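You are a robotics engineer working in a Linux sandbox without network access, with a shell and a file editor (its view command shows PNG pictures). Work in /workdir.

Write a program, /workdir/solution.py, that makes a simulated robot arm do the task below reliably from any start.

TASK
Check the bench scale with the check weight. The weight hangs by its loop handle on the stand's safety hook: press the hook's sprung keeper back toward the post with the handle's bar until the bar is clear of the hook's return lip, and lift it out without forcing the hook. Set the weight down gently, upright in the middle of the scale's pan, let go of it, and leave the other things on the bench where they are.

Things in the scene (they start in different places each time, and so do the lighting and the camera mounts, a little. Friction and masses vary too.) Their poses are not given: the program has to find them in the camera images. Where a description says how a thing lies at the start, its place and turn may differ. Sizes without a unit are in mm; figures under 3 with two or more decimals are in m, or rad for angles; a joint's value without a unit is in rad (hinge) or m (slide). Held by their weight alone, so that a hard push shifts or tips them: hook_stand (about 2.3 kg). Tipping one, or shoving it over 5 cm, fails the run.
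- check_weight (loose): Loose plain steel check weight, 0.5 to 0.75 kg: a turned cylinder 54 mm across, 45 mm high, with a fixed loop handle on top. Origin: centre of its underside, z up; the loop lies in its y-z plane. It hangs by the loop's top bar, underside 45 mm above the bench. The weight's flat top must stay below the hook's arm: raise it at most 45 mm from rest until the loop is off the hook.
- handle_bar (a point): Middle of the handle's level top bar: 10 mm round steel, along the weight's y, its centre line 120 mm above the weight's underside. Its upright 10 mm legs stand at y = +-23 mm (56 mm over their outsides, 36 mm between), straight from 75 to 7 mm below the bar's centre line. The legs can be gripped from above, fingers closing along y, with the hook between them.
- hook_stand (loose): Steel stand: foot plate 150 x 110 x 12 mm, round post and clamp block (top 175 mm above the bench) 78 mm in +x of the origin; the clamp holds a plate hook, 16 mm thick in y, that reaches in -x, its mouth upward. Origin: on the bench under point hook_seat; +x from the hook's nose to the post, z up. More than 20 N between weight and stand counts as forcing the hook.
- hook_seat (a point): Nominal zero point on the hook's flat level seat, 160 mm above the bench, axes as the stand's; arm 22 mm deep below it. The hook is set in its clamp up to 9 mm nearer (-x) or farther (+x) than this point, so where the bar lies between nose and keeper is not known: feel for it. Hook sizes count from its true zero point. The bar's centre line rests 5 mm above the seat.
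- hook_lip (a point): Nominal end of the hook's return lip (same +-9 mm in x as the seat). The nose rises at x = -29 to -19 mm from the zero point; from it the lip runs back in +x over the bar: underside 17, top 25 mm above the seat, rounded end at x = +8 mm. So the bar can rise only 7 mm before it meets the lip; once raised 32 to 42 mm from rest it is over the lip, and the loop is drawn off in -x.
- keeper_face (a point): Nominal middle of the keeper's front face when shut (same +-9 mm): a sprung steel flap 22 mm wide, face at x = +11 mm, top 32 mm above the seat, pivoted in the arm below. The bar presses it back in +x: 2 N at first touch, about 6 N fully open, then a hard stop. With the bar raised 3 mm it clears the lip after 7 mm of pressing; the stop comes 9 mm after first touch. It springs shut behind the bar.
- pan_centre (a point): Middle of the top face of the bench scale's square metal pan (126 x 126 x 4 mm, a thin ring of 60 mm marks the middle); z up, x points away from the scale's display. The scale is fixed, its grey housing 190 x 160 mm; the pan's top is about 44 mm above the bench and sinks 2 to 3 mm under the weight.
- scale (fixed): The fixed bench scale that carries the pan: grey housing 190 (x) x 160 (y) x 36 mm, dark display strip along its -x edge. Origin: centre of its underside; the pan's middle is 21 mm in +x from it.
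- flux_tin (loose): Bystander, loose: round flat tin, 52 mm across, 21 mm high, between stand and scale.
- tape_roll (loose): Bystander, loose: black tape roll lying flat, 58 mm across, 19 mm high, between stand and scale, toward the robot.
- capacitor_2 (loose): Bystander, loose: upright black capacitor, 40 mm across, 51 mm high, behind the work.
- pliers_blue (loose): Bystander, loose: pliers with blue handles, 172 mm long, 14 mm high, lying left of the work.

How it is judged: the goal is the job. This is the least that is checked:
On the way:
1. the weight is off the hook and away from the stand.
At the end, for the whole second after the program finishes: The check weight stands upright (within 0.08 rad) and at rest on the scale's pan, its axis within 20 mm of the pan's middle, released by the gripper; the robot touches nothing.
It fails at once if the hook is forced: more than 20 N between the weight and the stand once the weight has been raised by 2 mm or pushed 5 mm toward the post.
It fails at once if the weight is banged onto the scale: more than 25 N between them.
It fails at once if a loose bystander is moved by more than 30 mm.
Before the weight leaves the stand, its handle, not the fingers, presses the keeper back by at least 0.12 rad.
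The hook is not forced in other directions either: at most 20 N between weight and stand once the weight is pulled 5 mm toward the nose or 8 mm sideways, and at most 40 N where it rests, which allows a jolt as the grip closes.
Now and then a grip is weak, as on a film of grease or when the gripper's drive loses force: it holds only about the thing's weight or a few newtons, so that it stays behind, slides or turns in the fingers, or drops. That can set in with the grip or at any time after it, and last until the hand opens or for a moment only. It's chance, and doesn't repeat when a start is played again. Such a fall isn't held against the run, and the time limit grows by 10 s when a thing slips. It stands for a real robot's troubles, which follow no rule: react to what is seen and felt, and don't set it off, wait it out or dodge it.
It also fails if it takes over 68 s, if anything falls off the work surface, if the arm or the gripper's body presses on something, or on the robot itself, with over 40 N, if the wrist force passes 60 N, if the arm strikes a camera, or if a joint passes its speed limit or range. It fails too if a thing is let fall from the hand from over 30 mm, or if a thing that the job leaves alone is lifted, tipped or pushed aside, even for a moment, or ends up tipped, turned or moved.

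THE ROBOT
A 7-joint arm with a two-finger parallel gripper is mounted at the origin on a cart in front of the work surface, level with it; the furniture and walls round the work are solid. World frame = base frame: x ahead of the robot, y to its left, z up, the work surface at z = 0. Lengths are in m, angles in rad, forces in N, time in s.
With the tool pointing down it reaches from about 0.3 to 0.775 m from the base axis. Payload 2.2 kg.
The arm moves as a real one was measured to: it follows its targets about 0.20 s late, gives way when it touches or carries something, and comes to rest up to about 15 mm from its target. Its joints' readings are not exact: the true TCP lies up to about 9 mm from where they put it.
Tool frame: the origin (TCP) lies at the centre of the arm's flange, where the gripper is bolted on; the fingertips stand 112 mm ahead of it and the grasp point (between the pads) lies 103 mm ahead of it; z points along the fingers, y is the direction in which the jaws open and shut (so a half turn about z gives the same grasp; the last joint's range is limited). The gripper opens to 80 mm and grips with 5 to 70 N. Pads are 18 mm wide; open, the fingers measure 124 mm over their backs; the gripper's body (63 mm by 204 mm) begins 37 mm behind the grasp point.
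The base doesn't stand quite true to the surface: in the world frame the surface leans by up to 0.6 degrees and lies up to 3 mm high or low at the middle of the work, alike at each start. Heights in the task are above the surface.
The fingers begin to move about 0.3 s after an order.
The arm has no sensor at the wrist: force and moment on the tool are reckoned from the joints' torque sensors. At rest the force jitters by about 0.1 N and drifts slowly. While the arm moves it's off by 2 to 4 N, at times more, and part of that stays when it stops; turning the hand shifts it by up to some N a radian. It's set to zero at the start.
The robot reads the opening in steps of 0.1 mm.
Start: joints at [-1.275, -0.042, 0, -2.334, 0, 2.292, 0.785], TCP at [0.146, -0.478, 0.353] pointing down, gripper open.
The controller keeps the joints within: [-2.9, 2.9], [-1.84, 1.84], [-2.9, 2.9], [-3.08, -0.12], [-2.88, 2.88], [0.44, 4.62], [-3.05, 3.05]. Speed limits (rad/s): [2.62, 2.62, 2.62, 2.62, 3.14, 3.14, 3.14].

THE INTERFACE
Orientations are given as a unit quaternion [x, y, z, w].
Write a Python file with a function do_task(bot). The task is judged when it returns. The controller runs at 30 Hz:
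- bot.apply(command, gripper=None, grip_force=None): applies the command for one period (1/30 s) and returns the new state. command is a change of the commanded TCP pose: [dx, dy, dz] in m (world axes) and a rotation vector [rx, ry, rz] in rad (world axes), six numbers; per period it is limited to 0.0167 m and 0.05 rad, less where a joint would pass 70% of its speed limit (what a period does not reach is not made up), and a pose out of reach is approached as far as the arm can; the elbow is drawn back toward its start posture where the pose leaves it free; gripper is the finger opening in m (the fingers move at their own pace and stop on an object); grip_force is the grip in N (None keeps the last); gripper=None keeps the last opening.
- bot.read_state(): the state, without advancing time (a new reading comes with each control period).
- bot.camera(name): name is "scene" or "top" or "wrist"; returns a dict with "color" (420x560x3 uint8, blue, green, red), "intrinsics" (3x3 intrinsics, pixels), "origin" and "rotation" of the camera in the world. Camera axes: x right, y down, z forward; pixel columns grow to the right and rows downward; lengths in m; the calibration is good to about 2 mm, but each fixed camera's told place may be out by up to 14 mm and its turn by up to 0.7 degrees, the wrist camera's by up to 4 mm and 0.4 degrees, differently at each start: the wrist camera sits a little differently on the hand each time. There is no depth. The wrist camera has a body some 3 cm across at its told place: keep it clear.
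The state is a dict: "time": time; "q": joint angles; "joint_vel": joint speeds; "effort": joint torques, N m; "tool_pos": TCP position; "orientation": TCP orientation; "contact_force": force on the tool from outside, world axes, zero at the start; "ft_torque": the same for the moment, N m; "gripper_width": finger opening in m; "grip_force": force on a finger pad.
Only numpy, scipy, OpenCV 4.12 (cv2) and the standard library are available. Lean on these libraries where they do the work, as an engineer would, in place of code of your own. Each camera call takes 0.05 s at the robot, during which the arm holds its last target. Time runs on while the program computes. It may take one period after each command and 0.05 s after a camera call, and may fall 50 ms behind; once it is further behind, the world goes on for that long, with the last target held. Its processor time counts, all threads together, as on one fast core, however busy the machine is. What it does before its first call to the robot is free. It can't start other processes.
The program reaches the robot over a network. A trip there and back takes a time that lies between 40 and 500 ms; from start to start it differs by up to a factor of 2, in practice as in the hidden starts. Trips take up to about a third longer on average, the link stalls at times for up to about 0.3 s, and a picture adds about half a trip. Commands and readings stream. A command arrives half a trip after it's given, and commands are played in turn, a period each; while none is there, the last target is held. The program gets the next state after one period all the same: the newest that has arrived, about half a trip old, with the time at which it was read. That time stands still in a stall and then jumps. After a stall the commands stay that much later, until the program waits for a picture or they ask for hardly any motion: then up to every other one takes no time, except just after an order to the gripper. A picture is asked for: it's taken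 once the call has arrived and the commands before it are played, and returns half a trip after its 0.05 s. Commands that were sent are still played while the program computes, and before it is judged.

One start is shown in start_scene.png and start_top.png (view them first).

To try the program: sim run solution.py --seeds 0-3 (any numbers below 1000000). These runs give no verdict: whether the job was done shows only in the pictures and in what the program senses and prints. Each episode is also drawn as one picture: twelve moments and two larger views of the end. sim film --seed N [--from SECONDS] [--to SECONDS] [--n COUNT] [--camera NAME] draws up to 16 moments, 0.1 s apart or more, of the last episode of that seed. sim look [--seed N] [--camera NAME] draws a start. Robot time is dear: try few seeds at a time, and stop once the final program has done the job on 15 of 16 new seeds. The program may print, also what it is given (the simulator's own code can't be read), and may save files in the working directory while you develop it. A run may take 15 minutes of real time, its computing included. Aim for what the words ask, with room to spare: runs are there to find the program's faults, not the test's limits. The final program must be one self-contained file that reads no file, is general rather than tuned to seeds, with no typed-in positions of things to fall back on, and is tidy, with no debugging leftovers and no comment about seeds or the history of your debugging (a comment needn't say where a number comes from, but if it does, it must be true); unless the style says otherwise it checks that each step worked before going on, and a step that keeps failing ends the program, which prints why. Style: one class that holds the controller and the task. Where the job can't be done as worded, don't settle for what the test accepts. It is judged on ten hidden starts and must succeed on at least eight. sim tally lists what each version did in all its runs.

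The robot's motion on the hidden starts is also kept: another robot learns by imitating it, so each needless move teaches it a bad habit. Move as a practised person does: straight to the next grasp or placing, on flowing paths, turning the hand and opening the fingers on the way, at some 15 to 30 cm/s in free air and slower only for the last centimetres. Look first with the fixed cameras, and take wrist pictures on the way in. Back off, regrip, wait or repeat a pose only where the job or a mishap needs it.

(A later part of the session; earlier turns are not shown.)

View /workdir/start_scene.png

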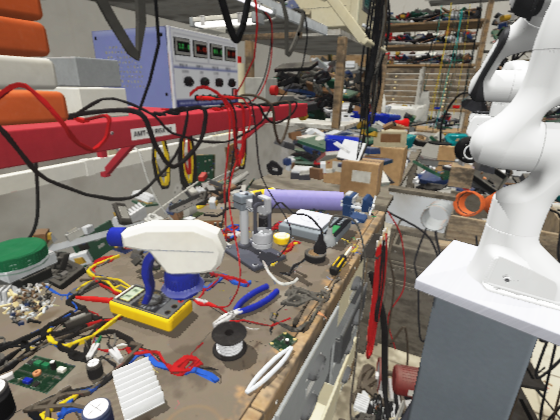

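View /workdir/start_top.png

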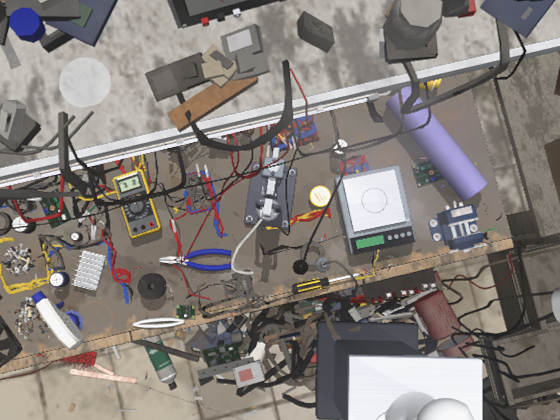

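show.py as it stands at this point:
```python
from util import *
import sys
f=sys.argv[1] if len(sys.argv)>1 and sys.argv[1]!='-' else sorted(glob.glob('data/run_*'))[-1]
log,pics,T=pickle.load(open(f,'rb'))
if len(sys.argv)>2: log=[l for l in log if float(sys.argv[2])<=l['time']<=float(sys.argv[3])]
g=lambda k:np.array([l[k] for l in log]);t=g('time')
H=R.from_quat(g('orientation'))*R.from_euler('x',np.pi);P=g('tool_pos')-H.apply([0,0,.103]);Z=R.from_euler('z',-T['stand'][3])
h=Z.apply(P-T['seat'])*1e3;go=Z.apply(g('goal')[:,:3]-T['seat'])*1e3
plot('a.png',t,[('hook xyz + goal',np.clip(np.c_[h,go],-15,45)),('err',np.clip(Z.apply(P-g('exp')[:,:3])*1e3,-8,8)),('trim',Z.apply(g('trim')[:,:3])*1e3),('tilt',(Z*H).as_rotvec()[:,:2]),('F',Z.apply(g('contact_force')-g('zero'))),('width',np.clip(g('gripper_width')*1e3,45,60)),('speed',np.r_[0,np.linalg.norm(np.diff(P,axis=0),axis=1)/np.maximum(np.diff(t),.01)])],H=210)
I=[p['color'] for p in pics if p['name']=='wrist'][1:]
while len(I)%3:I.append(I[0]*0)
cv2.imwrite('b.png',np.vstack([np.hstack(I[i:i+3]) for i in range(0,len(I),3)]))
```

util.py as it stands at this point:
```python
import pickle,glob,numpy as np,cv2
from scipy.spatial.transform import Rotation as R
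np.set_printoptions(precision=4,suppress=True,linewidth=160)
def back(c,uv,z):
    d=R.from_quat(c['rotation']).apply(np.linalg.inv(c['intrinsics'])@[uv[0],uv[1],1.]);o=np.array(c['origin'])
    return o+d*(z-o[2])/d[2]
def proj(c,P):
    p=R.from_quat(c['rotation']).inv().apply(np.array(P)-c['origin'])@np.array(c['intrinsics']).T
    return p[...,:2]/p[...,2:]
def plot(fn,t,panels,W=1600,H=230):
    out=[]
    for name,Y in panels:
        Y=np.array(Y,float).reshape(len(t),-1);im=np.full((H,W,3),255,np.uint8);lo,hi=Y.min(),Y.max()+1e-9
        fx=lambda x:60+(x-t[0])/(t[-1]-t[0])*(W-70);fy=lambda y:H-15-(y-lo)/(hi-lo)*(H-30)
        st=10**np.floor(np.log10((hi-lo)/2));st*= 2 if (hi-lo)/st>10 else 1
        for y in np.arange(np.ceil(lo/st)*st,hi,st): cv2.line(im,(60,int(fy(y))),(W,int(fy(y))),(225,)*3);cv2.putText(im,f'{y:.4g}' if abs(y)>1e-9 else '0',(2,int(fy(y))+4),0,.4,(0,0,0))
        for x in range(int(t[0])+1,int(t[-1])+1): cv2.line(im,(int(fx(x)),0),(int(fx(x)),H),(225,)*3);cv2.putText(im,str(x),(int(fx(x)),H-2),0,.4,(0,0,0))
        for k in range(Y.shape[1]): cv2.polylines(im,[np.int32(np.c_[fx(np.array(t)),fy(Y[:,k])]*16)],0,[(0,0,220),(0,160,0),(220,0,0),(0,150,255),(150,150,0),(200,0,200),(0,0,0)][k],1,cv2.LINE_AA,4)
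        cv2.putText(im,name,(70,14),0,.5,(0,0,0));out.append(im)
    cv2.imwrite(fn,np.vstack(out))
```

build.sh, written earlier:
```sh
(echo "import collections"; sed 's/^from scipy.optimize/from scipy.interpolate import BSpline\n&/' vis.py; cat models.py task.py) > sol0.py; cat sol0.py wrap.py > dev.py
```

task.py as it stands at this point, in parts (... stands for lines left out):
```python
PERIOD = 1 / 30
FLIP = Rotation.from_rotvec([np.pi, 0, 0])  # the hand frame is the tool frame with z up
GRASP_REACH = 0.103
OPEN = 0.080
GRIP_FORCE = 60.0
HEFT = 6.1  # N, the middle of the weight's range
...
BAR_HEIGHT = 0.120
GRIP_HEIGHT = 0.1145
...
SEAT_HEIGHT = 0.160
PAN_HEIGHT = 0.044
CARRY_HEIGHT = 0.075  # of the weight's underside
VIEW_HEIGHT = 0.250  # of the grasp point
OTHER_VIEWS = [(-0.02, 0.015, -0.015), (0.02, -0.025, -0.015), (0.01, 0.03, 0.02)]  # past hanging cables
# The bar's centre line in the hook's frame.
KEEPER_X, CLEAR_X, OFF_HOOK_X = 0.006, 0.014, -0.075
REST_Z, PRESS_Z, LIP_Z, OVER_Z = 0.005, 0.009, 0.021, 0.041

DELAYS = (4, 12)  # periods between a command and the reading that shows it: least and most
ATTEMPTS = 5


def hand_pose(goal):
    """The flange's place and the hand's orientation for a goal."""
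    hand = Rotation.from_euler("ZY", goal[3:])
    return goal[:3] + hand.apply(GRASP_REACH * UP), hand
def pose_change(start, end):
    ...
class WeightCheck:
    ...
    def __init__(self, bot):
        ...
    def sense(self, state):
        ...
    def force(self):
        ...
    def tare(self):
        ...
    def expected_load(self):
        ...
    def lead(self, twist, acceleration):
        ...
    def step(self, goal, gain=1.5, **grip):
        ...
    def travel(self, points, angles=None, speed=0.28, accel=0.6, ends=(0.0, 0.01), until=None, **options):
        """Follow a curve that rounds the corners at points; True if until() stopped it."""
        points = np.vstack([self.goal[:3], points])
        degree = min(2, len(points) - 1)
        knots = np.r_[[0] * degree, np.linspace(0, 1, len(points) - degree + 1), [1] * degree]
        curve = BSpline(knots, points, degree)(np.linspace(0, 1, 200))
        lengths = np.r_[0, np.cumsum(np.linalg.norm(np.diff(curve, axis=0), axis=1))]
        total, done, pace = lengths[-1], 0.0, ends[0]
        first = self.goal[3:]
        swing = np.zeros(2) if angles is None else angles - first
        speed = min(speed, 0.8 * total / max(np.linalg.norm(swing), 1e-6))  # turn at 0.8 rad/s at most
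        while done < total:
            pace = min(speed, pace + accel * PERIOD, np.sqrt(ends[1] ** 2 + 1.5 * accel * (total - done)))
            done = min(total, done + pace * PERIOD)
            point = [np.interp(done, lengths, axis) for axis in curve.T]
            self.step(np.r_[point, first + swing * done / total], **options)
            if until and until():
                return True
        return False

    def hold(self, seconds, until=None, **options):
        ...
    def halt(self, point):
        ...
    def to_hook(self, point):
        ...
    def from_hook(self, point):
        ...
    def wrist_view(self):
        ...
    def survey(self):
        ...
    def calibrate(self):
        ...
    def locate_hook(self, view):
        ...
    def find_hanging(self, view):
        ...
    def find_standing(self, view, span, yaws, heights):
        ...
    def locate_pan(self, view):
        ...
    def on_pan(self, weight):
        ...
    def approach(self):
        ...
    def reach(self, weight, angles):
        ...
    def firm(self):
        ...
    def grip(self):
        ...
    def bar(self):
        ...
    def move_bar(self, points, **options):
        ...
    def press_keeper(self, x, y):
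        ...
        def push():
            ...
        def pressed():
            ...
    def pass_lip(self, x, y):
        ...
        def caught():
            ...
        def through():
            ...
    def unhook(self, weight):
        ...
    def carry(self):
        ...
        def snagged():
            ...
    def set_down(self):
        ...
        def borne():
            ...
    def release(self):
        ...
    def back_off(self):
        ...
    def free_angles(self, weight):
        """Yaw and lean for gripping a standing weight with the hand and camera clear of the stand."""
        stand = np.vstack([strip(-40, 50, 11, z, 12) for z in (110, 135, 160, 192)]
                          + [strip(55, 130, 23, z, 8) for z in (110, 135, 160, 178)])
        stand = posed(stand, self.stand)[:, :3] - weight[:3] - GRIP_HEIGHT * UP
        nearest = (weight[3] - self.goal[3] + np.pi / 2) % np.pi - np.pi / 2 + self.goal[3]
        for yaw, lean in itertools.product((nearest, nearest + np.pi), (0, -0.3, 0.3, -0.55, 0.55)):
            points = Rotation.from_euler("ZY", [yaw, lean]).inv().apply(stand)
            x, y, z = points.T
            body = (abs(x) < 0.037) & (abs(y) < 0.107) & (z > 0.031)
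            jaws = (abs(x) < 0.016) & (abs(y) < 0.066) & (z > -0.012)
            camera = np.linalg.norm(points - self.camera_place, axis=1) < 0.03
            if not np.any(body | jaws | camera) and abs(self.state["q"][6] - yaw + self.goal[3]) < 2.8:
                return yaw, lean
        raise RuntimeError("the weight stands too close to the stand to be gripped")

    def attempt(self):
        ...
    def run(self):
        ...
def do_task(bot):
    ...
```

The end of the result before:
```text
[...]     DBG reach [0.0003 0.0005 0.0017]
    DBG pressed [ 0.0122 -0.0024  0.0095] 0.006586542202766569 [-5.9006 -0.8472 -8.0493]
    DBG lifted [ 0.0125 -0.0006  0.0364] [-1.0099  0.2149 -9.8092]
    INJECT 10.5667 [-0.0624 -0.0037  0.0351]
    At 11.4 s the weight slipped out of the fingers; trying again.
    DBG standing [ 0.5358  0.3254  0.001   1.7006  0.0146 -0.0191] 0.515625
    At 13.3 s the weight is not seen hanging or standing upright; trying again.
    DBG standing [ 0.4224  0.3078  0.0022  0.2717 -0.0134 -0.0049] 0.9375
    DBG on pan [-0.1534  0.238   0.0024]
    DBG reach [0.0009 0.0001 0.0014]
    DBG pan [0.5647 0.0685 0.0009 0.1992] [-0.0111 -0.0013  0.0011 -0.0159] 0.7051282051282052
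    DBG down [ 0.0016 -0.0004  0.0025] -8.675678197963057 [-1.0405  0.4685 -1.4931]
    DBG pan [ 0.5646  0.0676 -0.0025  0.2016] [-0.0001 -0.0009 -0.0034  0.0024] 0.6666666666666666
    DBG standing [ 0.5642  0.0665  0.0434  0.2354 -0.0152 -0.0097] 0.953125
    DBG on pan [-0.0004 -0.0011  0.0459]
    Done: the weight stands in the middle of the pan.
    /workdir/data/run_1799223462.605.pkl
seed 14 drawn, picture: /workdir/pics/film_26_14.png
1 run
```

```bash
cd /workdir; python3 show.py data/run_1799223420.402.pkl 9 25; python3 -c "
from util import *
log,pics,T=pickle.load(open('data/run_1799223420.402.pkl','rb'))
for l in log[330:620:8]:print('%.1f'%l['time'],l['goal'],l['q'],abs(l['joint_vel']).max())"
```

View /workdir/pics/film_25_9.png

```text
11.8 [ 0.4133  0.366   0.2084 -0.2711  0.    ] [ 0.7159  0.1446  0.0129 -2.2169  0.0117  2.3785  1.7639] 0.001457363160024199
12.0 [ 0.4133  0.366   0.2124 -0.2711  0.    ] [ 0.7159  0.1446  0.0129 -2.2167  0.0117  2.3785  1.7639] 0.001330447614121523
12.3 [ 0.4121  0.3691  0.2429 -0.2711  0.    ] [ 0.7159  0.1463  0.012  -2.1975  0.0101  2.3507  1.773 ] 0.22650191891800234
12.6 [ 0.4116  0.3705  0.2498 -0.2711  0.    ] [ 0.7164  0.1351  0.0119 -2.1571  0.008   2.2936  1.7814] 0.27657228368752157
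13.2 [ 0.4068  0.3786  0.2451 -0.2788 -0.1285] [ 0.7199  0.1137  0.0119 -2.1416  0.0062  2.2503  1.7869] 0.05680830464652222
13.5 [ 0.3988  0.3922  0.2374 -0.2915 -0.3414] [ 0.7554  0.1031  0.012  -2.1734 -0.1616  2.3168  1.9429] 1.0169352372491296
13.8 [ 0.3912  0.405   0.23   -0.3035 -0.5435] [ 0.8202  0.0918  0.0149 -2.2359 -0.48    2.4001  2.2593] 1.1070372986237351
14.0 [ 0.3909  0.4054  0.2204 -0.3039 -0.55  ] [ 0.8601  0.094   0.0152 -2.2564 -0.7134  2.4079  2.4894] 0.9833701773792182
14.3 [ 0.3909  0.4054  0.1898 -0.3039 -0.55  ] [ 0.8822  0.1236  0.0129 -2.2578 -0.8073  2.4148  2.5951] 0.1282118407599643
14.6 [ 0.3909  0.4054  0.1505 -0.3039 -0.55  ] [ 0.8882  0.1718 -0.0064 -2.2578 -0.8435  2.4577  2.6344] 0.27251518458975466
14.9 [ 0.3909  0.4054  0.1239 -0.3039 -0.55  ] [ 0.9114  0.2519 -0.0395 -2.2577 -0.9167  2.5183  2.7238] 0.32375638049937433
15.1 [ 0.3909  0.4054  0.1148 -0.3039 -0.55  ] [ 0.9381  0.3228 -0.0731 -2.2386 -0.9661  2.5592  2.7882] 0.23511069254742237
15.4 [ 0.3909  0.4054  0.1148 -0.3039 -0.55  ] [ 0.9585  0.3646 -0.1005 -2.2201 -0.9838  2.5848  2.8136] 0.0865063075990463
15.7 [ 0.3909  0.4054  0.1148 -0.3039 -0.55  ] [ 0.9755  0.3696 -0.119  -2.2189 -0.9838  2.5893  2.8142] 0.08798232127648085
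15.9 [ 0.3909  0.4054  0.1148 -0.3039 -0.55  ] [ 0.9987  0.3696 -0.136  -2.2214 -0.9838  2.5893  2.8198] 0.06984015773616602
16.2 [ 0.3909  0.4054  0.1148 -0.3039 -0.55  ] [ 1.0143  0.3693 -0.1485 -2.2246 -0.9838  2.5893  2.8249] 0.04921858301868489
16.5 [ 0.3909  0.4054  0.1148 -0.3039 -0.55  ] [ 1.0261  0.3693 -0.1599 -2.225  -0.9838  2.5893  2.8268] 0.041424847798351094
16.7 [ 0.3909  0.4054  0.1148 -0.3039 -0.55  ] [ 1.0357  0.3693 -0.1695 -2.225  -0.9838  2.5893  2.8271] 0.038235290815373434
17.0 [ 0.3909  0.4054  0.1193 -0.3039 -0.55  ] [ 1.0454  0.3693 -0.1783 -2.225  -0.9838  2.5893  2.8273] 0.0315254890277112
17.2 [ 0.3909  0.4054  0.1495 -0.3039 -0.55  ] [ 1.0516  0.369  -0.1842 -2.2255 -0.9838  2.5893  2.8273] 0.019027193568050074
17.5 [ 0.3941  0.3991  0.1943 -0.3039 -0.55  ] [ 1.0516  0.3211 -0.1838 -2.2357 -0.9287  2.572   2.7688] 0.3482300365121886
17.8 [ 0.4182  0.3515  0.1936 -0.3039 -0.55  ] [ 1.0516  0.2191 -0.1736 -2.2445 -0.8565  2.4979  2.6722] 0.4236615269162045
18.1 [ 0.4422  0.3039  0.1928 -0.3039 -0.55  ] [ 1.0122  0.1442 -0.2057 -2.3205 -0.8689  2.5171  2.617 ] 0.35915084010004816
18.3 [ 0.4662  0.2563  0.1921 -0.3039 -0.55  ] [ 0.93    0.107  -0.2527 -2.3872 -0.9418  2.6088  2.5785] 0.30486513605083065
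18.6 [ 0.4902  0.2087  0.1913 -0.3039 -0.55  ] [ 0.8449  0.0836 -0.2916 -2.4283 -1.001   2.6834  2.53  ] 0.3205520903479295
18.9 [ 0.5142  0.1611  0.1906 -0.3039 -0.55  ] [ 0.7609  0.0785 -0.3248 -2.4469 -1.0463  2.7521  2.476 ] 0.3480182586362186
19.1 [ 0.5363  0.1174  0.1899 -0.3039 -0.55  ] [ 0.6638  0.0788 -0.3578 -2.4538 -1.0789  2.8265  2.4001] 0.35664794706000913
19.4 [ 0.549   0.0921  0.1895 -0.3039 -0.55  ] [ 0.5713  0.1028 -0.3824 -2.4483 -1.0848  2.9039  2.3151] 0.31508400416164656
19.7 [ 0.5515  0.0872  0.1894 -0.3039 -0.55  ] [ 0.5043  0.1439 -0.3869 -2.4148 -1.0848  2.9529  2.2543] 0.1796960560094006
20.2 [ 0.5503  0.0878  0.1879 -0.3039 -0.55  ] [ 0.4766  0.1604 -0.3855 -2.3993 -1.0779  2.969   2.2263] 0.003641788076213023
20.4 [ 0.5442  0.0912  0.1736 -0.3039 -0.55  ] [ 0.4709  0.1607 -0.3809 -2.3987 -1.0796  2.969   2.228 ] 0.10091611003997387
20.7 [ 0.5439  0.0913  0.1672 -0.3039 -0.55  ] [ 0.47    0.1807 -0.3781 -2.3987 -1.1648  2.9768  2.3248] 0.34662555060288525
20.9 [ 0.5439  0.0913  0.1618 -0.3039 -0.55  ] [ 0.4684  0.1953 -0.3781 -2.3944 -1.1929  2.9859  2.3577] 0.13781647730619628
21.2 [ 0.5439  0.0913  0.1565 -0.3039 -0.55  ] [ 0.4616  0.217  -0.3763 -2.3826 -1.2301  2.997   2.3961] 0.10620709996294557
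21.5 [ 0.5439  0.0913  0.1512 -0.3039 -0.55  ] [ 0.4565  0.2255 -0.3731 -2.3753 -1.2608  3.0008  2.4263] 0.1236726983824624
21.8 [ 0.5439  0.0913  0.1578 -0.3039 -0.55  ] [ 0.4509  0.2313 -0.3697 -2.3678 -1.2937  3.0033  2.458 ] 0.11934857999106926
22.0 [ 0.5439  0.0913  0.1578 -0.3039 -0.55  ] [ 0.4415  0.2342 -0.3606 -2.363  -1.3128  3.0033  2.477 ] 0.08342112388309486
```

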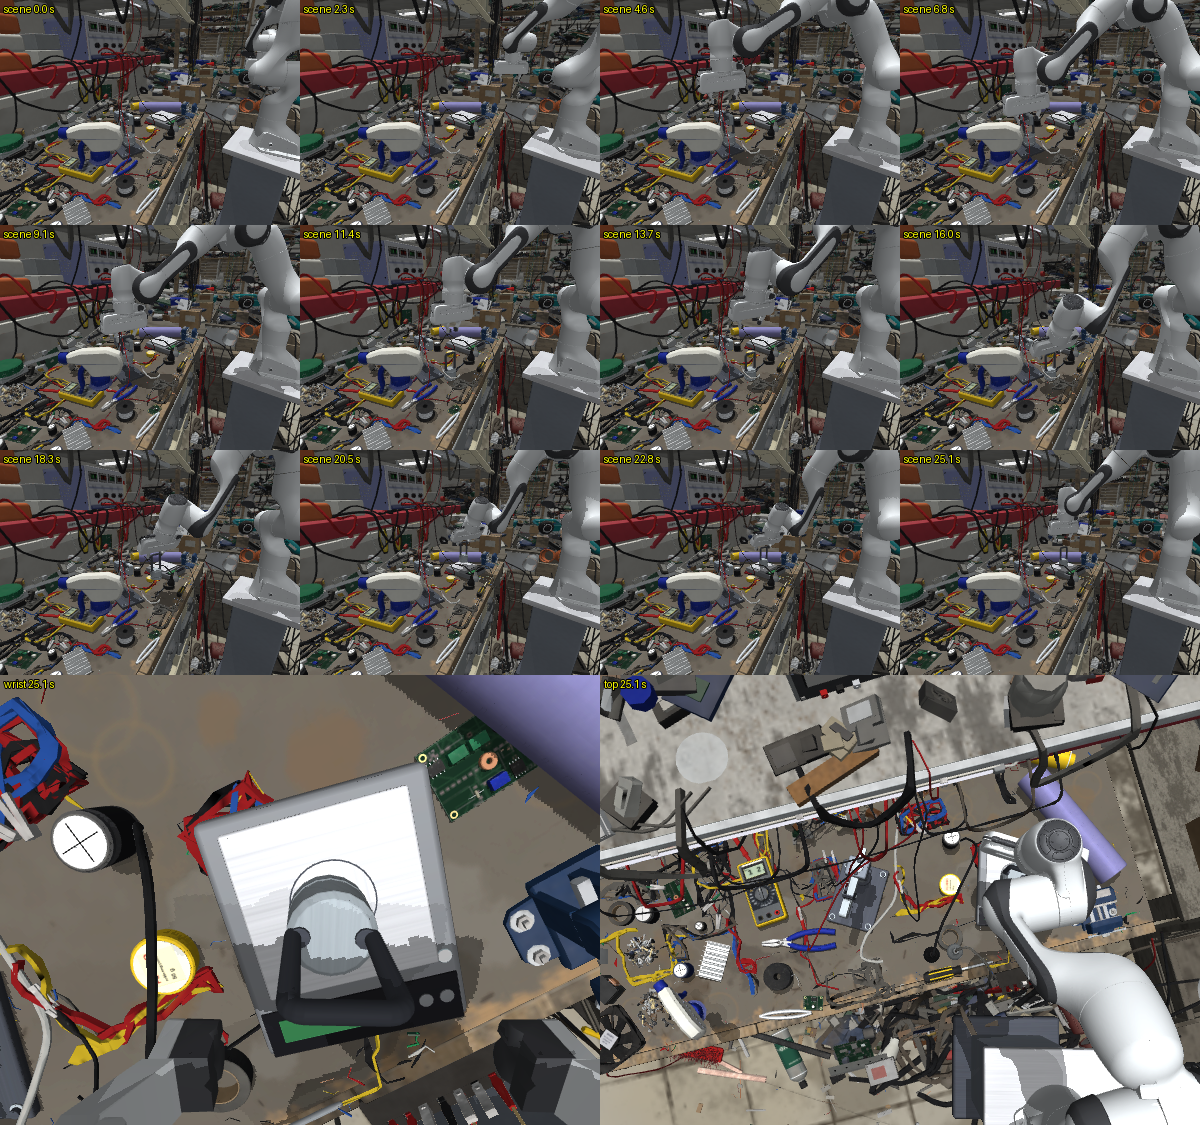

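```bash
cd /workdir; python3 - <<'E'
s=open('task.py').read()
a="        speed = min(speed, 0.8 * total / max(np.linalg.norm(swing), 1e-6))  # turn at 0.8 rad/s at most\n"
assert a in s
s=s.replace(a,"        speed = min(speed, total / max(*np.abs(swing) / TURN_RATES, PERIOD))\n")
s=s.replace("ATTEMPTS = 5","TURN_RATES = (0.8, 0.3)  # rad/s of yaw and of lean, which takes the wrist near a singularity\nATTEMPTS = 5")
s=s.replace("(0, -0.3, 0.3, -0.55, 0.55)","(0, -0.25, 0.25, -0.4, 0.4, -0.55, 0.55)")
open('task.py','w').write(s)
E
sh build.sh; (cat <<'E'
"""Take the check weight off its safety hook and stand it on the bench scale.

Edge models of the things are fitted to the pictures: roughly from the top camera, then closely
from the wrist camera, which is first calibrated on the finger pads. The arm is soft and has
much friction, so its targets lead the planned path by what a model of the arm asks for.
"""
E
grep -v "DBG" sol0.py) > solution.py; cat solution.py; awk 'length>112' solution.py
```

```text
"""Take the check weight off its safety hook and stand it on the bench scale.

Edge models of the things are fitted to the pictures: roughly from the top camera, then closely
from the wrist camera, which is first calibrated on the finger pads. The arm is soft and has
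much friction, so its targets lead the planned path by what a model of the arm asks for.
"""
import collections
import itertools

import cv2
import numpy as np
from scipy.interpolate import BSpline
from scipy.optimize import least_squares
from scipy.spatial.transform import Rotation

MM = 1e-3
UP = np.array([0.0, 0.0, 1.0])
REACH_MIDDLE, REACH_SPAN = np.array([0.5, 0.25, 0.0]), (0.28, 0.5)


# Edge models. A row is a point (3), the edge's direction there (3), the shade to its left as
# the camera sees it, and a radius if the edge is the right-hand outline of a round rod.
LIGHT, DARK, ANY = 1, -1, 0


def line(a, b, count, shade=ANY, radius=0.0):
    """Edge points between a and b, given in mm."""
    a, b = np.array(a) * MM, np.array(b) * MM
    points = np.linspace(a, b, 2 * count + 1)[1::2]
    rest = np.r_[(b - a) / np.linalg.norm(b - a), shade, radius * MM]
    return np.c_[points, np.tile(rest, (count, 1))]


def circle(centre, radius, count, inside=ANY):
    angle = np.arange(count) * 2 * np.pi / count
    cos, sin, zero = np.cos(angle), np.sin(angle), np.zeros(count)
    return np.c_[(centre + radius * np.c_[cos, sin, zero]) * MM, -sin, cos, zero, zero + inside, zero]


def rectangle(x0, x1, y0, y1, z, count, inside=ANY):
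    corners = np.array([(x0, y0, z), (x1, y0, z), (x1, y1, z), (x0, y1, z)])
    return np.vstack([line(0.9 * a + 0.1 * b, 0.1 * a + 0.9 * b, count, inside)
                      for a, b in zip(corners, np.roll(corners, -1, axis=0))])


def strip(x0, x1, half_width, z, count, inside=ANY):
    return np.vstack([line((x0, -half_width, z), (x1, -half_width, z), count, inside),
                      line((x1, half_width, z), (x0, half_width, z), count, inside)])


def rod(a, b, count, inside=DARK):
    return np.vstack([line(a, b, count, inside, 5), line(b, a, count, inside, 5)])


def placed(edges, origin, rotation):
    matrix = rotation.as_matrix().T
    return np.c_[edges[:, :3] @ matrix + origin, edges[:, 3:6] @ matrix, edges[:, 6:]]


def turn(yaw):
    return Rotation.from_rotvec([0.0, 0.0, yaw])


def posed(edges, pose):
    """A pose is x, y, z, yaw and, if given, two small tilts about the world's x and y."""
    return placed(edges, pose[:3], attitude(pose))


def attitude(pose):
    return Rotation.from_euler("zxy", pose[3:6]) if len(pose) > 4 else turn(pose[3])


def unit(vectors):
    return vectors / np.linalg.norm(vectors, axis=-1, keepdims=True)


def capped(vector, length):
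    return vector * length / max(np.linalg.norm(vector), length)


def project(view, points):
    pixels = (points - view["origin"]) @ view["projection"].T
    return pixels[:, :2] / pixels[:, 2:]


def outline(view, edges):
    """The edges' points, those of rods moved out to the rod's outline."""
    sight = edges[:, :3] - view["origin"]
    return edges[:, :3] + edges[:, 7:] * unit(np.cross(sight, edges[:, 3:6]))


def make_view(picture, origin, rotation):
    grey = cv2.cvtColor(picture["color"], cv2.COLOR_BGR2GRAY).astype(np.float32)
    return {"grey": grey, "origin": np.array(origin),
            "projection": picture["intrinsics"] @ rotation.as_matrix().T}


def search(view, edges, centre, span, cell, yaws=(0.0,), rises=(0.0,)):
    """Best level pose of a model within centre +- span, and its score between 0 and 1.

    The picture is rectified at each height of the model, and each edge point votes with the
    contrast found across it.
    """
    margin = int(np.linalg.norm(edges[:, :2], axis=1).max() / cell + edges[:, 7].max() / cell) + 2
    half = np.ceil(np.array(span) / cell).astype(int)
    corner = centre[:2] - (half + margin) * cell
    size = 2 * half + 1
    layers = {}

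    def contrast(z):
        if z not in layers:
            plane = np.c_[[0, cell, 0], [cell, 0, 0], np.r_[corner, z] - view["origin"]]
            flat = cv2.warpPerspective(
                view["grey"], view["projection"] @ plane, tuple(int(n) for n in size[::-1] + 2 * margin),
                flags=cv2.INTER_LINEAR | cv2.WARP_INVERSE_MAP, borderMode=cv2.BORDER_REPLICATE)
            flat = cv2.GaussianBlur(np.log(flat + 20), (0, 0), 0.7)
            dx, dy = cv2.Sobel(flat, -1, 0, 1), cv2.Sobel(flat, -1, 1, 0)
            norm = cv2.magnitude(dx, dy) + 0.4
            layers[z] = dx / norm, dy / norm
        return layers[z]

    best_score, best_pose = -1.0, None
    for yaw, rise in itertools.product(yaws, rises):
        model = placed(edges, centre + rise * UP, turn(yaw))
        points = outline(view, model)
        sight = points - view["origin"]
        along = unit(model[:, 3:6] - sight * model[:, 5:6] / sight[:, 2:])
        heights = np.round(points[:, 2], 3)
        cells = np.rint((points[:, :2] - centre[:2]) / cell).astype(int) + margin
        votes = np.zeros(size, np.float32)
        for (i, j), z, (tx, ty, _), shade in zip(cells, heights, along, model[:, 6]):
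            dx, dy = (layer[i:i + size[0], j:j + size[1]] for layer in contrast(z))
            across = cv2.addWeighted(dx, -ty * (shade or 1), dy, tx * (shade or 1), 0)
            if shade == ANY:
                across = np.abs(across) - np.abs(cv2.addWeighted(dx, tx, dy, ty, 0))
            votes += across
        index = np.unravel_index(votes.argmax(), size)
        if votes[index] / len(edges) > best_score:
            best_score = votes[index] / len(edges)
            best_pose = np.r_[centre[:2] + (index - half) * cell, centre[2] + rise, yaw]
    return best_pose, best_score


def match(view, edges, reach):
    """Nearest fitting edge in the picture within reach pixels: place, normal and trust."""
    points = outline(view, edges)
    pixels = project(view, points)
    along = unit(project(view, points + MM * edges[:, 3:6]) - pixels)
    normals = np.c_[along[:, 1], -along[:, 0]]
    steps = np.arange(-reach - 1.5, reach + 1.6, 0.5)
    grid = pixels[:, None] + steps[:, None] * normals[:, None]
    profile = sum(cv2.remap(view["grey"], np.float32(grid + shift * along[:, None]), None,
                            cv2.INTER_LINEAR, borderMode=cv2.BORDER_REPLICATE) for shift in (-1, 0, 1)) / 3
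    rise = profile[:, 4:] - profile[:, :-4]
    rise = np.where(edges[:, 6:7] == ANY, np.abs(rise), rise * edges[:, 6:7])
    before, peak, after = rise[:, :-2], rise[:, 1:-1], rise[:, 2:]
    strength = np.tanh(peak / (0.1 * (profile[:, 5:-1] + profile[:, 1:-5]) + 4))
    strength *= (peak >= before) & (peak > after) & (peak > 3)
    pick = np.arange(len(edges)), (strength * np.exp(-(steps[3:-3] / reach) ** 2)).argmax(axis=1)
    fraction = (after - before)[pick] / np.maximum((2 * peak - before - after)[pick], 1e-3) / 2
    found = pixels + (steps[3:-3][pick[1]] + 0.5 * np.clip(fraction, -1, 1))[:, None] * normals
    inside = np.all((pixels > 3) & (pixels < np.array(view["grey"].shape[::-1]) - 4), axis=1)
    return found, normals, strength[pick] * inside


def fit(view, model, start, spread, reaches=(5, 3, 2)):
    """Adjust the parameters of model(), known to about start +- spread, to the picture's edges.

    Returns them and the share of the model's points that end up on an edge.
    """
    start, spread = np.array(start, float), np.array(spread)
    change = np.zeros(len(start))
    for reach in reaches:
        found, normals, trust = match(view, model(start + change * spread), reach)

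        def misses(change):
            pixels = project(view, outline(view, model(start + change * spread)))
            return np.sum((pixels - found) * normals, axis=1)

        def residuals(change):
            miss = misses(change)
            return np.r_[trust * miss / np.hypot(1, 3 * miss / reach), 0.5 * change]

        change = least_squares(residuals, change, ftol=1e-3, max_nfev=8).x
    return start + change * spread, np.mean((np.abs(misses(change)) < 1) & (trust > 0.2))


def unhidden(view, edges, pose, boxes):
    """The edges of a model that no box (corners in mm, in the model's frame) hides."""
    eye = attitude(pose).inv().apply(view["origin"] - pose[:3])
    points = outline({"origin": eye}, edges)
    seen = np.ones(len(edges), bool)
    for box in np.array(boxes) * MM:
        near, far = np.sort((box[:, None] - points) / (eye - points + 1e-9), axis=0)
        enter, leave = near.max(axis=1), far.min(axis=1)
        seen &= (enter > leave) | (enter < 0)
    return edges[seen]


def find_on_bench(view, edges, cell, name):
    """The pose of a thing that faces the robot, anywhere on the reachable part of the bench."""
    pose, score = search(view, edges, REACH_MIDDLE, REACH_SPAN, cell, np.arange(-0.6, 0.61, 0.06))
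    if score < 0.3:
        raise RuntimeError(f"the top camera does not see the {name}")
    return fit(view, lambda p: posed(edges, p), pose, [0.005, 0.005, 0.001, 0.05], (2, 1.5))[0]


def handle():
    """Top bar, bends and legs of the weight's loop, without the middle that a hook may cover."""
    bend = np.linspace(0, np.pi / 2, 5)
    parts = []
    for side in (-1, 1):
        arc = np.c_[0 * bend, side * (16 + 7 * np.sin(bend)), 113 + 7 * np.cos(bend)][::-side]
        parts += [line(a, b, 1, ANY, 5) for a, b in zip(arc, arc[1:])]
        parts += [rod((0, side * 9, 120), (0, side * 16, 120), 4, ANY),
                  rod((0, side * 23, 60), (0, side * 23, 112), 8)]
    return np.vstack(parts)


def fingers(opening):
    """Borders of the black pads, about the grasp point."""
    parts = []
    for side in (-1, 1):
        y = side * (opening / MM / 2 + np.array([1.0, 9.45, 10.5]))
        parts += [line((8.8, y[2], -8), (8.8, y[2], 5), 10, -side * LIGHT),
                  line((8, y[1], 5.9), (-3, y[1], 5.9), 10, -side * LIGHT),
                  line((8.8, y[0], -9), (8.8, y[1], -9), 4, side * DARK)]
    return np.vstack(parts)


WASHERS = [(35.6 + x, y, 13) for x in (-63.2, 63.2) for y in (-43, 43)]
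STAND_FAR = np.vstack(
    [rectangle(57.5, 98.5, -22.5, 22.5, 168, 4, LIGHT), rectangle(-39.4, 110.6, -55, 55, 11, 8, LIGHT),
     strip(20, 54, 8, 160, 5, LIGHT), strip(-22, -4, 8, 185, 4, LIGHT), strip(102, 116, 8, 160, 2, LIGHT),
     circle((-4, 0, 90), 27, 12, LIGHT)[[2, 4, 5, 7, 8, 10]],
     rod((-4, 10, 165), (-4, 22, 165), 2), rod((-4, -10, 165), (-4, -22, 165), 2)]
    + [circle(centre, 7.5, 6, LIGHT) for centre in WASHERS])
STAND_NEAR = np.vstack(
    [rectangle(57.65, 98.35, -22.4, 22.4, 168, 10, LIGHT), rectangle(-39.4, 110.6, -55, 55, 11, 12),
     strip(26, 54, 8, 160, 6, LIGHT), strip(-16, -8, 8, 184.5, 4),
     circle((78, 0, 171.7), 11.8, 16, LIGHT)[np.r_[2:7, 10:15]]]
    + [circle((x, 0, 174), 4.6, 8, DARK) for x in (65, 91)]
    + [circle(centre, 7.5, 8, LIGHT) for centre in WASHERS])
HOOK = np.vstack([line((-24, 7, 180), (-24, -7, 180), 6, ANY, 5),
                  line((3.9, -7, 181), (3.9, 7, 181), 6, LIGHT, 4),
                  line((13.3, 7, 161.2), (13.3, -7, 161.2), 8, LIGHT)])
STAND_BOXES = [[(58, -22, 125), (98, 22, 167)], [(-29, -7.9, 138), (130, 7.9, 159)],
               [(-28, -7.9, 177), (7, 7.9, 184)], [(11, -11, 150), (14, 11, 192)]]
HANGING_BODY = [(-28, -24, 46), (20, 24, 89)]
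SCALE = np.vstack([rectangle(-63, 63, -63, 63, 44, 10, LIGHT), rectangle(-104, -84, -3, 63, 36, 4, LIGHT),
                   rectangle(-116, 74, -80, 80, 34, 4), line((-76, 70, 36), (-76, -70, 36), 6, LIGHT)])
HANDLE = handle()
WEIGHT = np.vstack([HANDLE, rod((0, -8, 120), (0, 8, 120), 4, ANY)])

# The arm: link lengths (a, d, quarter turns of twist), and how its servos yield, fitted to
# recorded motion.
LINKS = [(0, 0.333, 0), (0, 0, -1), (0, 0.316, 1), (0.0825, 0, 1), (-0.0825, 0.384, -1), (0, 0, 1),
         (0.088, 0, 1)]
JOINT_STIFFNESS = np.diag([44.0, 18.3, 68.0, 30.0, 26.5, 23.5, 9.7])
JOINT_DAMPING = np.diag([4.0, 5.4, 5.9, 6.3, 2.8, 1.9, 1.1])
TOOL_STIFFNESS = np.diag([444.0] * 3 + [18.7] * 3)
TOOL_DAMPING = np.diag([42.7] * 3 + [2.5] * 3)
FRICTION = np.array([1.18, 1.06, 0.79, 1.01, 0.92, 0.64, 0.44])
SAG = np.array([-0.17, 0.76, 0.03, -0.56, -0.16, -0.13, -0.05])
MOVING_MASS = 6.0
ELBOW_RETURN = 0.84  # 1/s


def jacobian(joints, flange):
    origin, frame, columns = np.zeros(3), np.eye(3), []
    for (a, d, twist), angle in zip(LINKS, joints):
        origin = origin + a * frame[:, 0]
        frame = frame @ Rotation.from_euler("XZ", [twist * np.pi / 2, angle]).as_matrix()
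        origin = origin + d * frame[:, 2]
        columns.append(np.r_[np.cross(frame[:, 2], flange - origin), frame[:, 2]])
    return np.array(columns).T


PERIOD = 1 / 30
FLIP = Rotation.from_rotvec([np.pi, 0, 0])  # the hand frame is the tool frame with z up
GRASP_REACH = 0.103
OPEN = 0.080
GRIP_FORCE = 60.0
HEFT = 6.1  # N, the middle of the weight's range

# Heights above the weight's underside. The grip is low enough to reach the straight legs and
# high enough for the gripper's body to clear the keeper.
BAR_HEIGHT = 0.120
GRIP_HEIGHT = 0.1145
# Heights above the bench.
SEAT_HEIGHT = 0.160
PAN_HEIGHT = 0.044
CARRY_HEIGHT = 0.075  # of the weight's underside
VIEW_HEIGHT = 0.250  # of the grasp point
OTHER_VIEWS = [(-0.02, 0.015, -0.015), (0.02, -0.025, -0.015), (0.01, 0.03, 0.02)]  # past hanging cables
# The bar's centre line in the hook's frame.
KEEPER_X, CLEAR_X, OFF_HOOK_X = 0.006, 0.014, -0.075
REST_Z, PRESS_Z, LIP_Z, OVER_Z = 0.005, 0.009, 0.021, 0.041

DELAYS = (4, 12)  # periods between a command and the reading that shows it: least and most
TURN_RATES = (0.8, 0.3)  # rad/s of yaw and of lean, which takes the wrist near a singularity
ATTEMPTS = 5


def hand_pose(goal):
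    """The flange's place and the hand's orientation for a goal."""
    hand = Rotation.from_euler("ZY", goal[3:])
    return goal[:3] + hand.apply(GRASP_REACH * UP), hand


def pose_change(start, end):
    return np.r_[end[0] - start[0], (end[1] * start[1].inv()).as_rotvec()]


class WeightCheck:
    """Takes the check weight off its safety hook and stands it on the scale.

    A goal is x, y, z of the grasp point, the hand's yaw, and its lean about the jaws' axis.
    A step that fails raises RuntimeError.
    """

    def __init__(self, bot):
        self.bot = bot
        self.forces = collections.deque(maxlen=4)
        self.sense(bot.read_state())
        self.goal = np.r_[self.point, self.hand.as_euler("ZYX")[0], 0.0]
        self.smooth = collections.deque([self.goal] * (DELAYS[1] + 1), maxlen=DELAYS[1] + 1)
        self.sent = self.state["tool_pos"], self.hand
        self.fresh = True
        self.trim = np.zeros(6)
        self.drag = np.zeros(7)  # the share of each joint's friction being made up for
        self.load = np.zeros(3)  # the force on the hand being made up for
        self.zero = np.zeros(3)
        self.holding = False
        self.bar_offset = None  # from the grasp point to the bar while it is on the hook
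        self.last_held = None
        self.other_views = itertools.cycle(OTHER_VIEWS)
< truncated lines 338-466 >
...rom_quat(picture["rotation"])
        self.camera_place = self.hand.inv().apply(picture["origin"] - self.point)
        view = make_view(picture, self.camera_place, self.mount)
        pads = fingers(self.state["gripper_width"])
        pose, _ = search(view, pads, np.zeros(3), (0.009, 0.009), 0.0007, rises=np.arange(-6, 7, 2) * MM)
        pose, share = fit(view, lambda p: posed(pads, p), pose, [0.003, 0.003, 0.003, 0.007], (4, 2))
        if share < 0.6:
            raise RuntimeError("the wrist camera does not see the fingers")
        self.mount_error = pose[:3]

    def locate_hook(self, view):
        rough, boxes = self.stand, STAND_BOXES + [HANGING_BODY]
        pose, _ = search(view, unhidden(view, STAND_NEAR, rough, boxes), rough[:3], (0.045, 0.045), MM,
                         rough[3] + np.arange(-3, 4) * 0.04, np.arange(-2, 3) * 0.006)
        edges = unhidden(view, STAND_NEAR, pose, boxes)
        pose, share = fit(view, lambda p: posed(edges, p), np.r_[pose, 0, 0],
                          [0.005, 0.005, 0.005, 0.04, 0.012, 0.012])
        if share < 0.4:
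            raise RuntimeError("the wrist camera does not see the stand")
        if self.seat is None:
            self.scale[:3] += pose[:3] - rough[:3]  # the top camera's error is much the same for both
        # Keep a level frame that is exact at the height of the seat.
        self.stand = np.r_[pose[:3] + SEAT_HEIGHT * (attitude(pose).apply(UP) - UP), pose[3]]
        pose, _ = search(view, HOOK, self.stand[:3], (0.011, 0.0035), 0.0005, self.stand[3:])
        along = turn(self.stand[3]).apply([1, 0, 0])
        (shift,), share = fit(view, lambda p: posed(HOOK, self.stand + np.r_[p * along, 0]),
                              [(pose[:3] - self.stand[:3]) @ along], [0.003], (3, 2))
        self.seat = self.stand[:3] + shift * along + SEAT_HEIGHT * UP
        if share < 0.33:
            raise RuntimeError("the wrist camera does not see the hook")

    def find_hanging(self, view):
        """The weight's pose if it hangs on the hook: on the seat or, after a slip, on the lip."""
        rest = np.array([-0.004, 0, SEAT_HEIGHT + REST_Z - BAR_HEIGHT])
        edges = unhidden(view, placed(HANDLE, rest, turn(0)), self.stand, STAND_BOXES)
        edges = placed(edges, -rest, turn(0))
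        span, yaws, rises = (0.014, 0.010), np.arange(-3, 4) * 0.03, [0]
        if self.last_held is not None:
            span, yaws, rises = (0.040, 0.020), np.arange(-6, 7) * 0.04, [0, 0.020, 0.025]
        pose, _ = search(view, edges, self.stand[:3] + turn(self.stand[3]).apply(rest), span, 0.0008,
                         self.stand[3] + yaws, rises)
        seated = pose[2] - self.stand[2] - rest[2] < 0.010
        pose, share = fit(view, lambda p: posed(edges, p), pose,
                          [0.003, 0.003, 0.0002 if seated else 0.002, 0.05], (3, 2))
        return pose if share > 0.45 else None

    def find_standing(self, view, span, yaws, heights):
        """The weight's pose if it stands upright near the place where it was last held."""
        near = np.r_[self.last_held[:2], self.stand[2]]
        pose, _ = search(view, WEIGHT, near, (span, span), 0.0015, self.goal[3] + yaws, heights)
        pose, share = fit(view, lambda p: posed(WEIGHT, p), np.r_[pose, 0, 0],
                          [0.005, 0.005, 0.005, 0.06, 0.03, 0.03])
        return pose if share > 0.6 else None

    def locate_pan(self, view):
        pose, _ = search(view, SCALE, self.scale[:3], (0.025, 0.025), 0.0015,
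                         self.scale[3] + np.arange(-2, 3) * 0.03, np.arange(-2, 3) * 0.005)
        pose, share = fit(view, lambda p: posed(SCALE, p), pose, [0.005, 0.005, 0.005, 0.04])
        if share > 0.3:
            self.scale = pose
        return share > 0.3

    def on_pan(self, weight):
        height = weight[2] - self.scale[2] - PAN_HEIGHT
        return np.linalg.norm(weight[:2] - self.scale[:2]) < 0.012 and abs(height) < 0.012

    # The steps of the job

    def approach(self):
        above = self.stand[:3] + VIEW_HEIGHT * UP
        middle = (above + self.goal[:3]) / 2
        middle[:2] = unit(middle[:2]) * max(np.linalg.norm(middle[:2]), 0.5)  # round the robot's base
        self.travel([middle, above], (self.stand[3], 0), speed=0.3)

    def reach(self, weight, angles):
        """Bring the open fingers down on both sides of the handle."""
        grasp = weight[:3] + attitude(weight).apply(GRIP_HEIGHT * UP)
        lined_up = np.r_[grasp[:2], max(self.goal[2] - 0.02, grasp[2] + 0.04)]
        if np.linalg.norm(angles - self.goal[3:]) > 0.25:
            self.travel([lined_up], angles)
        self.tare()
        if self.travel([lined_up, grasp + 0.02 * UP, grasp], angles, speed=0.15, accel=0.3,
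                       until=lambda: self.force()[2] > 10):
            raise RuntimeError("the hand met something on its way down to the handle")
        self.hold(2.5, lambda: np.linalg.norm(self.point - grasp) < 0.002)
        if np.linalg.norm(self.point - grasp) > 0.004:
            raise RuntimeError("the hand did not reach the handle")

    def firm(self):
        return self.state["grip_force"] > GRIP_FORCE / 2

    def grip(self):
        self.last_held = self.point
        for _ in range(2):
            self.hold(0.25, gripper=0.0, grip_force=GRIP_FORCE)
            self.tare()
            self.hold(1.5, lambda: self.state["gripper_width"] < 0.058, gain=0)
            self.hold(0.1, gain=0)
            if not 0.050 < self.state["gripper_width"] < 0.060:
                raise RuntimeError("the fingers did not close on the handle's legs")
            if self.firm() or self.hold(0.15, self.firm, gain=0):
                self.holding = True
                return
            print(f"At {self.state['time']:.1f} s the grip is weak; gripping again.")
            self.release()
        raise RuntimeError("the grip stays weak")

    def bar(self):
        return self.to_hook(self.point) + self.bar_offset

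    def move_bar(self, points, **options):
        return self.travel([self.from_hook(point - self.bar_offset) for point in points], **options)

    def press_keeper(self, x, y):
        """Take the weight up and press the keeper back; returns the bar's x for lifting it out.

        The stand slides at little more than the keeper's force, so the press ends once the
        keeper is felt and the bar is clear of the lip, without seeking the hard stop.
        """
        touch = np.inf

        def push():
            return -turn(-self.stand[3]).apply(self.force())[0]

        def pressed():
            nonlocal touch
            if not self.firm():
                raise RuntimeError("the grip went weak")
            if push() > 2.5:
                touch = min(touch, self.bar()[0])
            return push() > 9 or self.bar()[0] > max(CLEAR_X - 0.002, touch + 0.003)

        way = [(x, y, PRESS_Z), (max(x, KEEPER_X), y, PRESS_Z), (CLEAR_X, y, PRESS_Z)]
        if not (self.move_bar(way, speed=0.018, until=pressed) or self.hold(0.7, pressed)
                or self.move_bar([(CLEAR_X + 0.016, y, PRESS_Z)], speed=0.008, until=pressed)):
            raise RuntimeError("the keeper was not felt")
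        return self.bar()[0] + (0.0 if push() > 9 else 0.002)

    def pass_lip(self, x, y):
        """Raise the bar between lip and keeper, pressing farther if it catches under the lip."""
        def caught():
            return self.force()[2] < -HEFT - 7

        def through():
            return self.bar()[2] > PRESS_Z + 0.005

        for x in x + np.arange(3) * 0.003:
            if not self.move_bar([(x, y, LIP_Z + 0.002)], speed=0.035, ends=(0, 0.035), until=caught):
                if through() or self.hold(1.0, lambda: caught() or through()) and through():
                    return x
            self.trim[2] = 0.0
            self.halt(self.point)
            self.move_bar([(x + 0.003, y, PRESS_Z)], speed=0.02)
            self.hold(0.4)
        raise RuntimeError("the bar did not get past the lip")

    def unhook(self, weight):
        bar = self.to_hook(weight[:3] + BAR_HEIGHT * UP)
        self.bar_offset = bar - self.to_hook(self.point)
        x, y, z = bar
        pace = 0.0
        if x < CLEAR_X and z < LIP_Z:
            x, pace = self.pass_lip(self.press_keeper(x, y), y), 0.035
        self.move_bar([(x, y, OVER_Z)], speed=0.05, accel=0.15, ends=(pace, 0.01))
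        if not self.hold(1.5, lambda: self.bar()[2] > OVER_Z - 0.006):
            raise RuntimeError("the bar did not get above the lip")

    def carry(self):
        """Draw the loop off the hook, or lift the weight from where it stands, and go to the pan."""
        height = self.scale[2] + CARRY_HEIGHT + GRIP_HEIGHT
        if self.bar_offset is None:
            way = [np.r_[self.goal[:2], height + 0.005]] * 2
        else:
            _, y, z = self.to_hook(self.goal[:3])
            aside = 0.07 * np.sign(self.to_hook(self.scale[:3])[1])
            way = [self.from_hook((x, side, z)) for x, side in ((-0.03, y), (OFF_HOOK_X, y), (OFF_HOOK_X, aside))]

        def snagged():
            return np.linalg.norm(self.force() + HEFT * UP) > 14

        if self.travel(way + [np.r_[self.scale[:2], height]], speed=0.2, accel=0.4, until=snagged):
            raise RuntimeError("the weight caught on something")
        self.bar_offset = None

    def set_down(self):
        if not self.locate_pan(self.wrist_view()):
            print("The pan is not clear in the wrist picture; going by the view from above.")
        self.hold(0.1)
        hanging = self.force()[2]
        down = self.scale[:3] + (PAN_HEIGHT + GRIP_HEIGHT) * UP

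        def borne():
            # The force reading shifts as the arm moves, so a touch above the pan must be firmer.
            return self.force()[2] - hanging > (3.5 if self.point[2] < down[2] + 0.002 else 7)

        self.travel([down + 0.022 * UP, down + 0.012 * UP], speed=0.08, accel=0.3, ends=(0, 0.02))
        if not self.travel([down - 0.025 * UP], speed=0.02, ends=(0.02, 0.02), until=borne, gain=0.5):
            raise RuntimeError("the pan was not felt under the weight")
        self.halt(np.r_[self.goal[:2], self.point[2] - 0.002])
        self.release()

    def release(self):
        self.holding, self.bar_offset = False, None
        if not self.hold(1.5, lambda: self.state["gripper_width"] > OPEN - 0.005, gain=0, gripper=OPEN):
            raise RuntimeError("the fingers did not open")

    def back_off(self):
        """Let go after a mishap and rise to where the weight can be seen, or try another view."""
        height = self.stand[2] + VIEW_HEIGHT
        place = self.stand[:2] if self.last_held is None else self.last_held[:2]
        if self.point[2] > height - 0.025:
            self.travel([np.r_[place, height] + next(self.other_views)], speed=0.15)
        else:
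            self.halt(self.point)
            self.release()
            self.travel([np.r_[self.goal[:2], height - 0.02], np.r_[place, height]], (self.goal[3], 0), speed=0.2)

    def free_angles(self, weight):
        """Yaw and lean for gripping a standing weight with the hand and camera clear of the stand."""
        stand = np.vstack([strip(-40, 50, 11, z, 12) for z in (110, 135, 160, 192)]
                          + [strip(55, 130, 23, z, 8) for z in (110, 135, 160, 178)])
        stand = posed(stand, self.stand)[:, :3] - weight[:3] - GRIP_HEIGHT * UP
        nearest = (weight[3] - self.goal[3] + np.pi / 2) % np.pi - np.pi / 2 + self.goal[3]
        for yaw, lean in itertools.product((nearest, nearest + np.pi), (0, -0.25, 0.25, -0.4, 0.4, -0.55, 0.55)):
            points = Rotation.from_euler("ZY", [yaw, lean]).inv().apply(stand)
            x, y, z = points.T
            body = (abs(x) < 0.037) & (abs(y) < 0.107) & (z > 0.031)
            jaws = (abs(x) < 0.016) & (abs(y) < 0.066) & (z > -0.012)
            camera = np.linalg.norm(points - self.camera_place, axis=1) < 0.03
            if not np.any(body | jaws | camera) and abs(self.state["q"][6] - yaw + self.goal[3]) < 2.8:
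                return yaw, lean
        raise RuntimeError("the weight stands too close to the stand to be gripped")

    def attempt(self):
        view = self.wrist_view()
        weight = None
        if self.last_held is None or np.linalg.norm(self.to_hook(self.last_held)[:2]) < 0.05:
            self.locate_hook(view)
            weight = self.find_hanging(view)
        if weight is not None:
            self.reach(weight, (self.stand[3], 0))
            self.grip()
            self.unhook(weight)
        else:
            if self.last_held is not None:
                weight = self.find_standing(view, 0.09, np.arange(-15, 16) * 0.1,
                                            np.array([0, 0.012, 0.022, 0.034, 0.042]))
            if weight is None:
                raise RuntimeError("the weight is not seen hanging or standing upright")
            if self.on_pan(weight):
                return
            self.reach(weight, self.free_angles(weight))
            self.grip()
        self.carry()
        self.set_down()
        self.travel([self.goal[:3] + 0.06 * UP], (self.goal[3], 0), speed=0.15, gain=0)
        view = self.wrist_view()
        self.locate_pan(view)
        weight = self.find_standing(view, 0.025, np.arange(-3, 4) * 0.04, [self.scale[2] - self.stand[2] + 0.042])
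        if weight is None or not self.on_pan(weight):
            raise RuntimeError("the weight is not seen standing in the middle of the pan")

    def run(self):
        try:
            self.survey()
            self.calibrate()
            self.approach()
            for left in reversed(range(ATTEMPTS)):
                try:
                    self.attempt()
                    print("Done: the weight stands in the middle of the pan.")
                    return
                except RuntimeError as mishap:
                    aloft = self.holding and (self.bar_offset is None or self.bar()[2] > LIP_Z)
                    if aloft or not left:
                        self.halt(self.point)
                        self.hold(0.3, gain=0)
                        raise
                    print(f"At {self.state['time']:.1f} s {mishap}; trying again.")
                    self.back_off()
        except RuntimeError as reason:
            print(f"Stopped: {reason}.")


def do_task(bot):
    WeightCheck(bot).run()
        wrench = np.r_[MOVING_MASS * acceleration - self.load, np.cross(self.state["tool_pos"] - self.point, self.load)]
            way = [self.from_hook((x, side, z)) for x, side in ((-0.03, y), (OFF_HOOK_X, y), (OFF_HOOK_X, aside))]
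            self.travel([np.r_[self.goal[:2], height - 0.02], np.r_[place, height]], (self.goal[3], 0), speed=0.2)
        for yaw, lean in itertools.product((nearest, nearest + np.pi), (0, -0.25, 0.25, -0.4, 0.4, -0.55, 0.55)):
        weight = self.find_standing(view, 0.025, np.arange(-3, 4) * 0.04, [self.scale[2] - self.stand[2] + 0.042])
```

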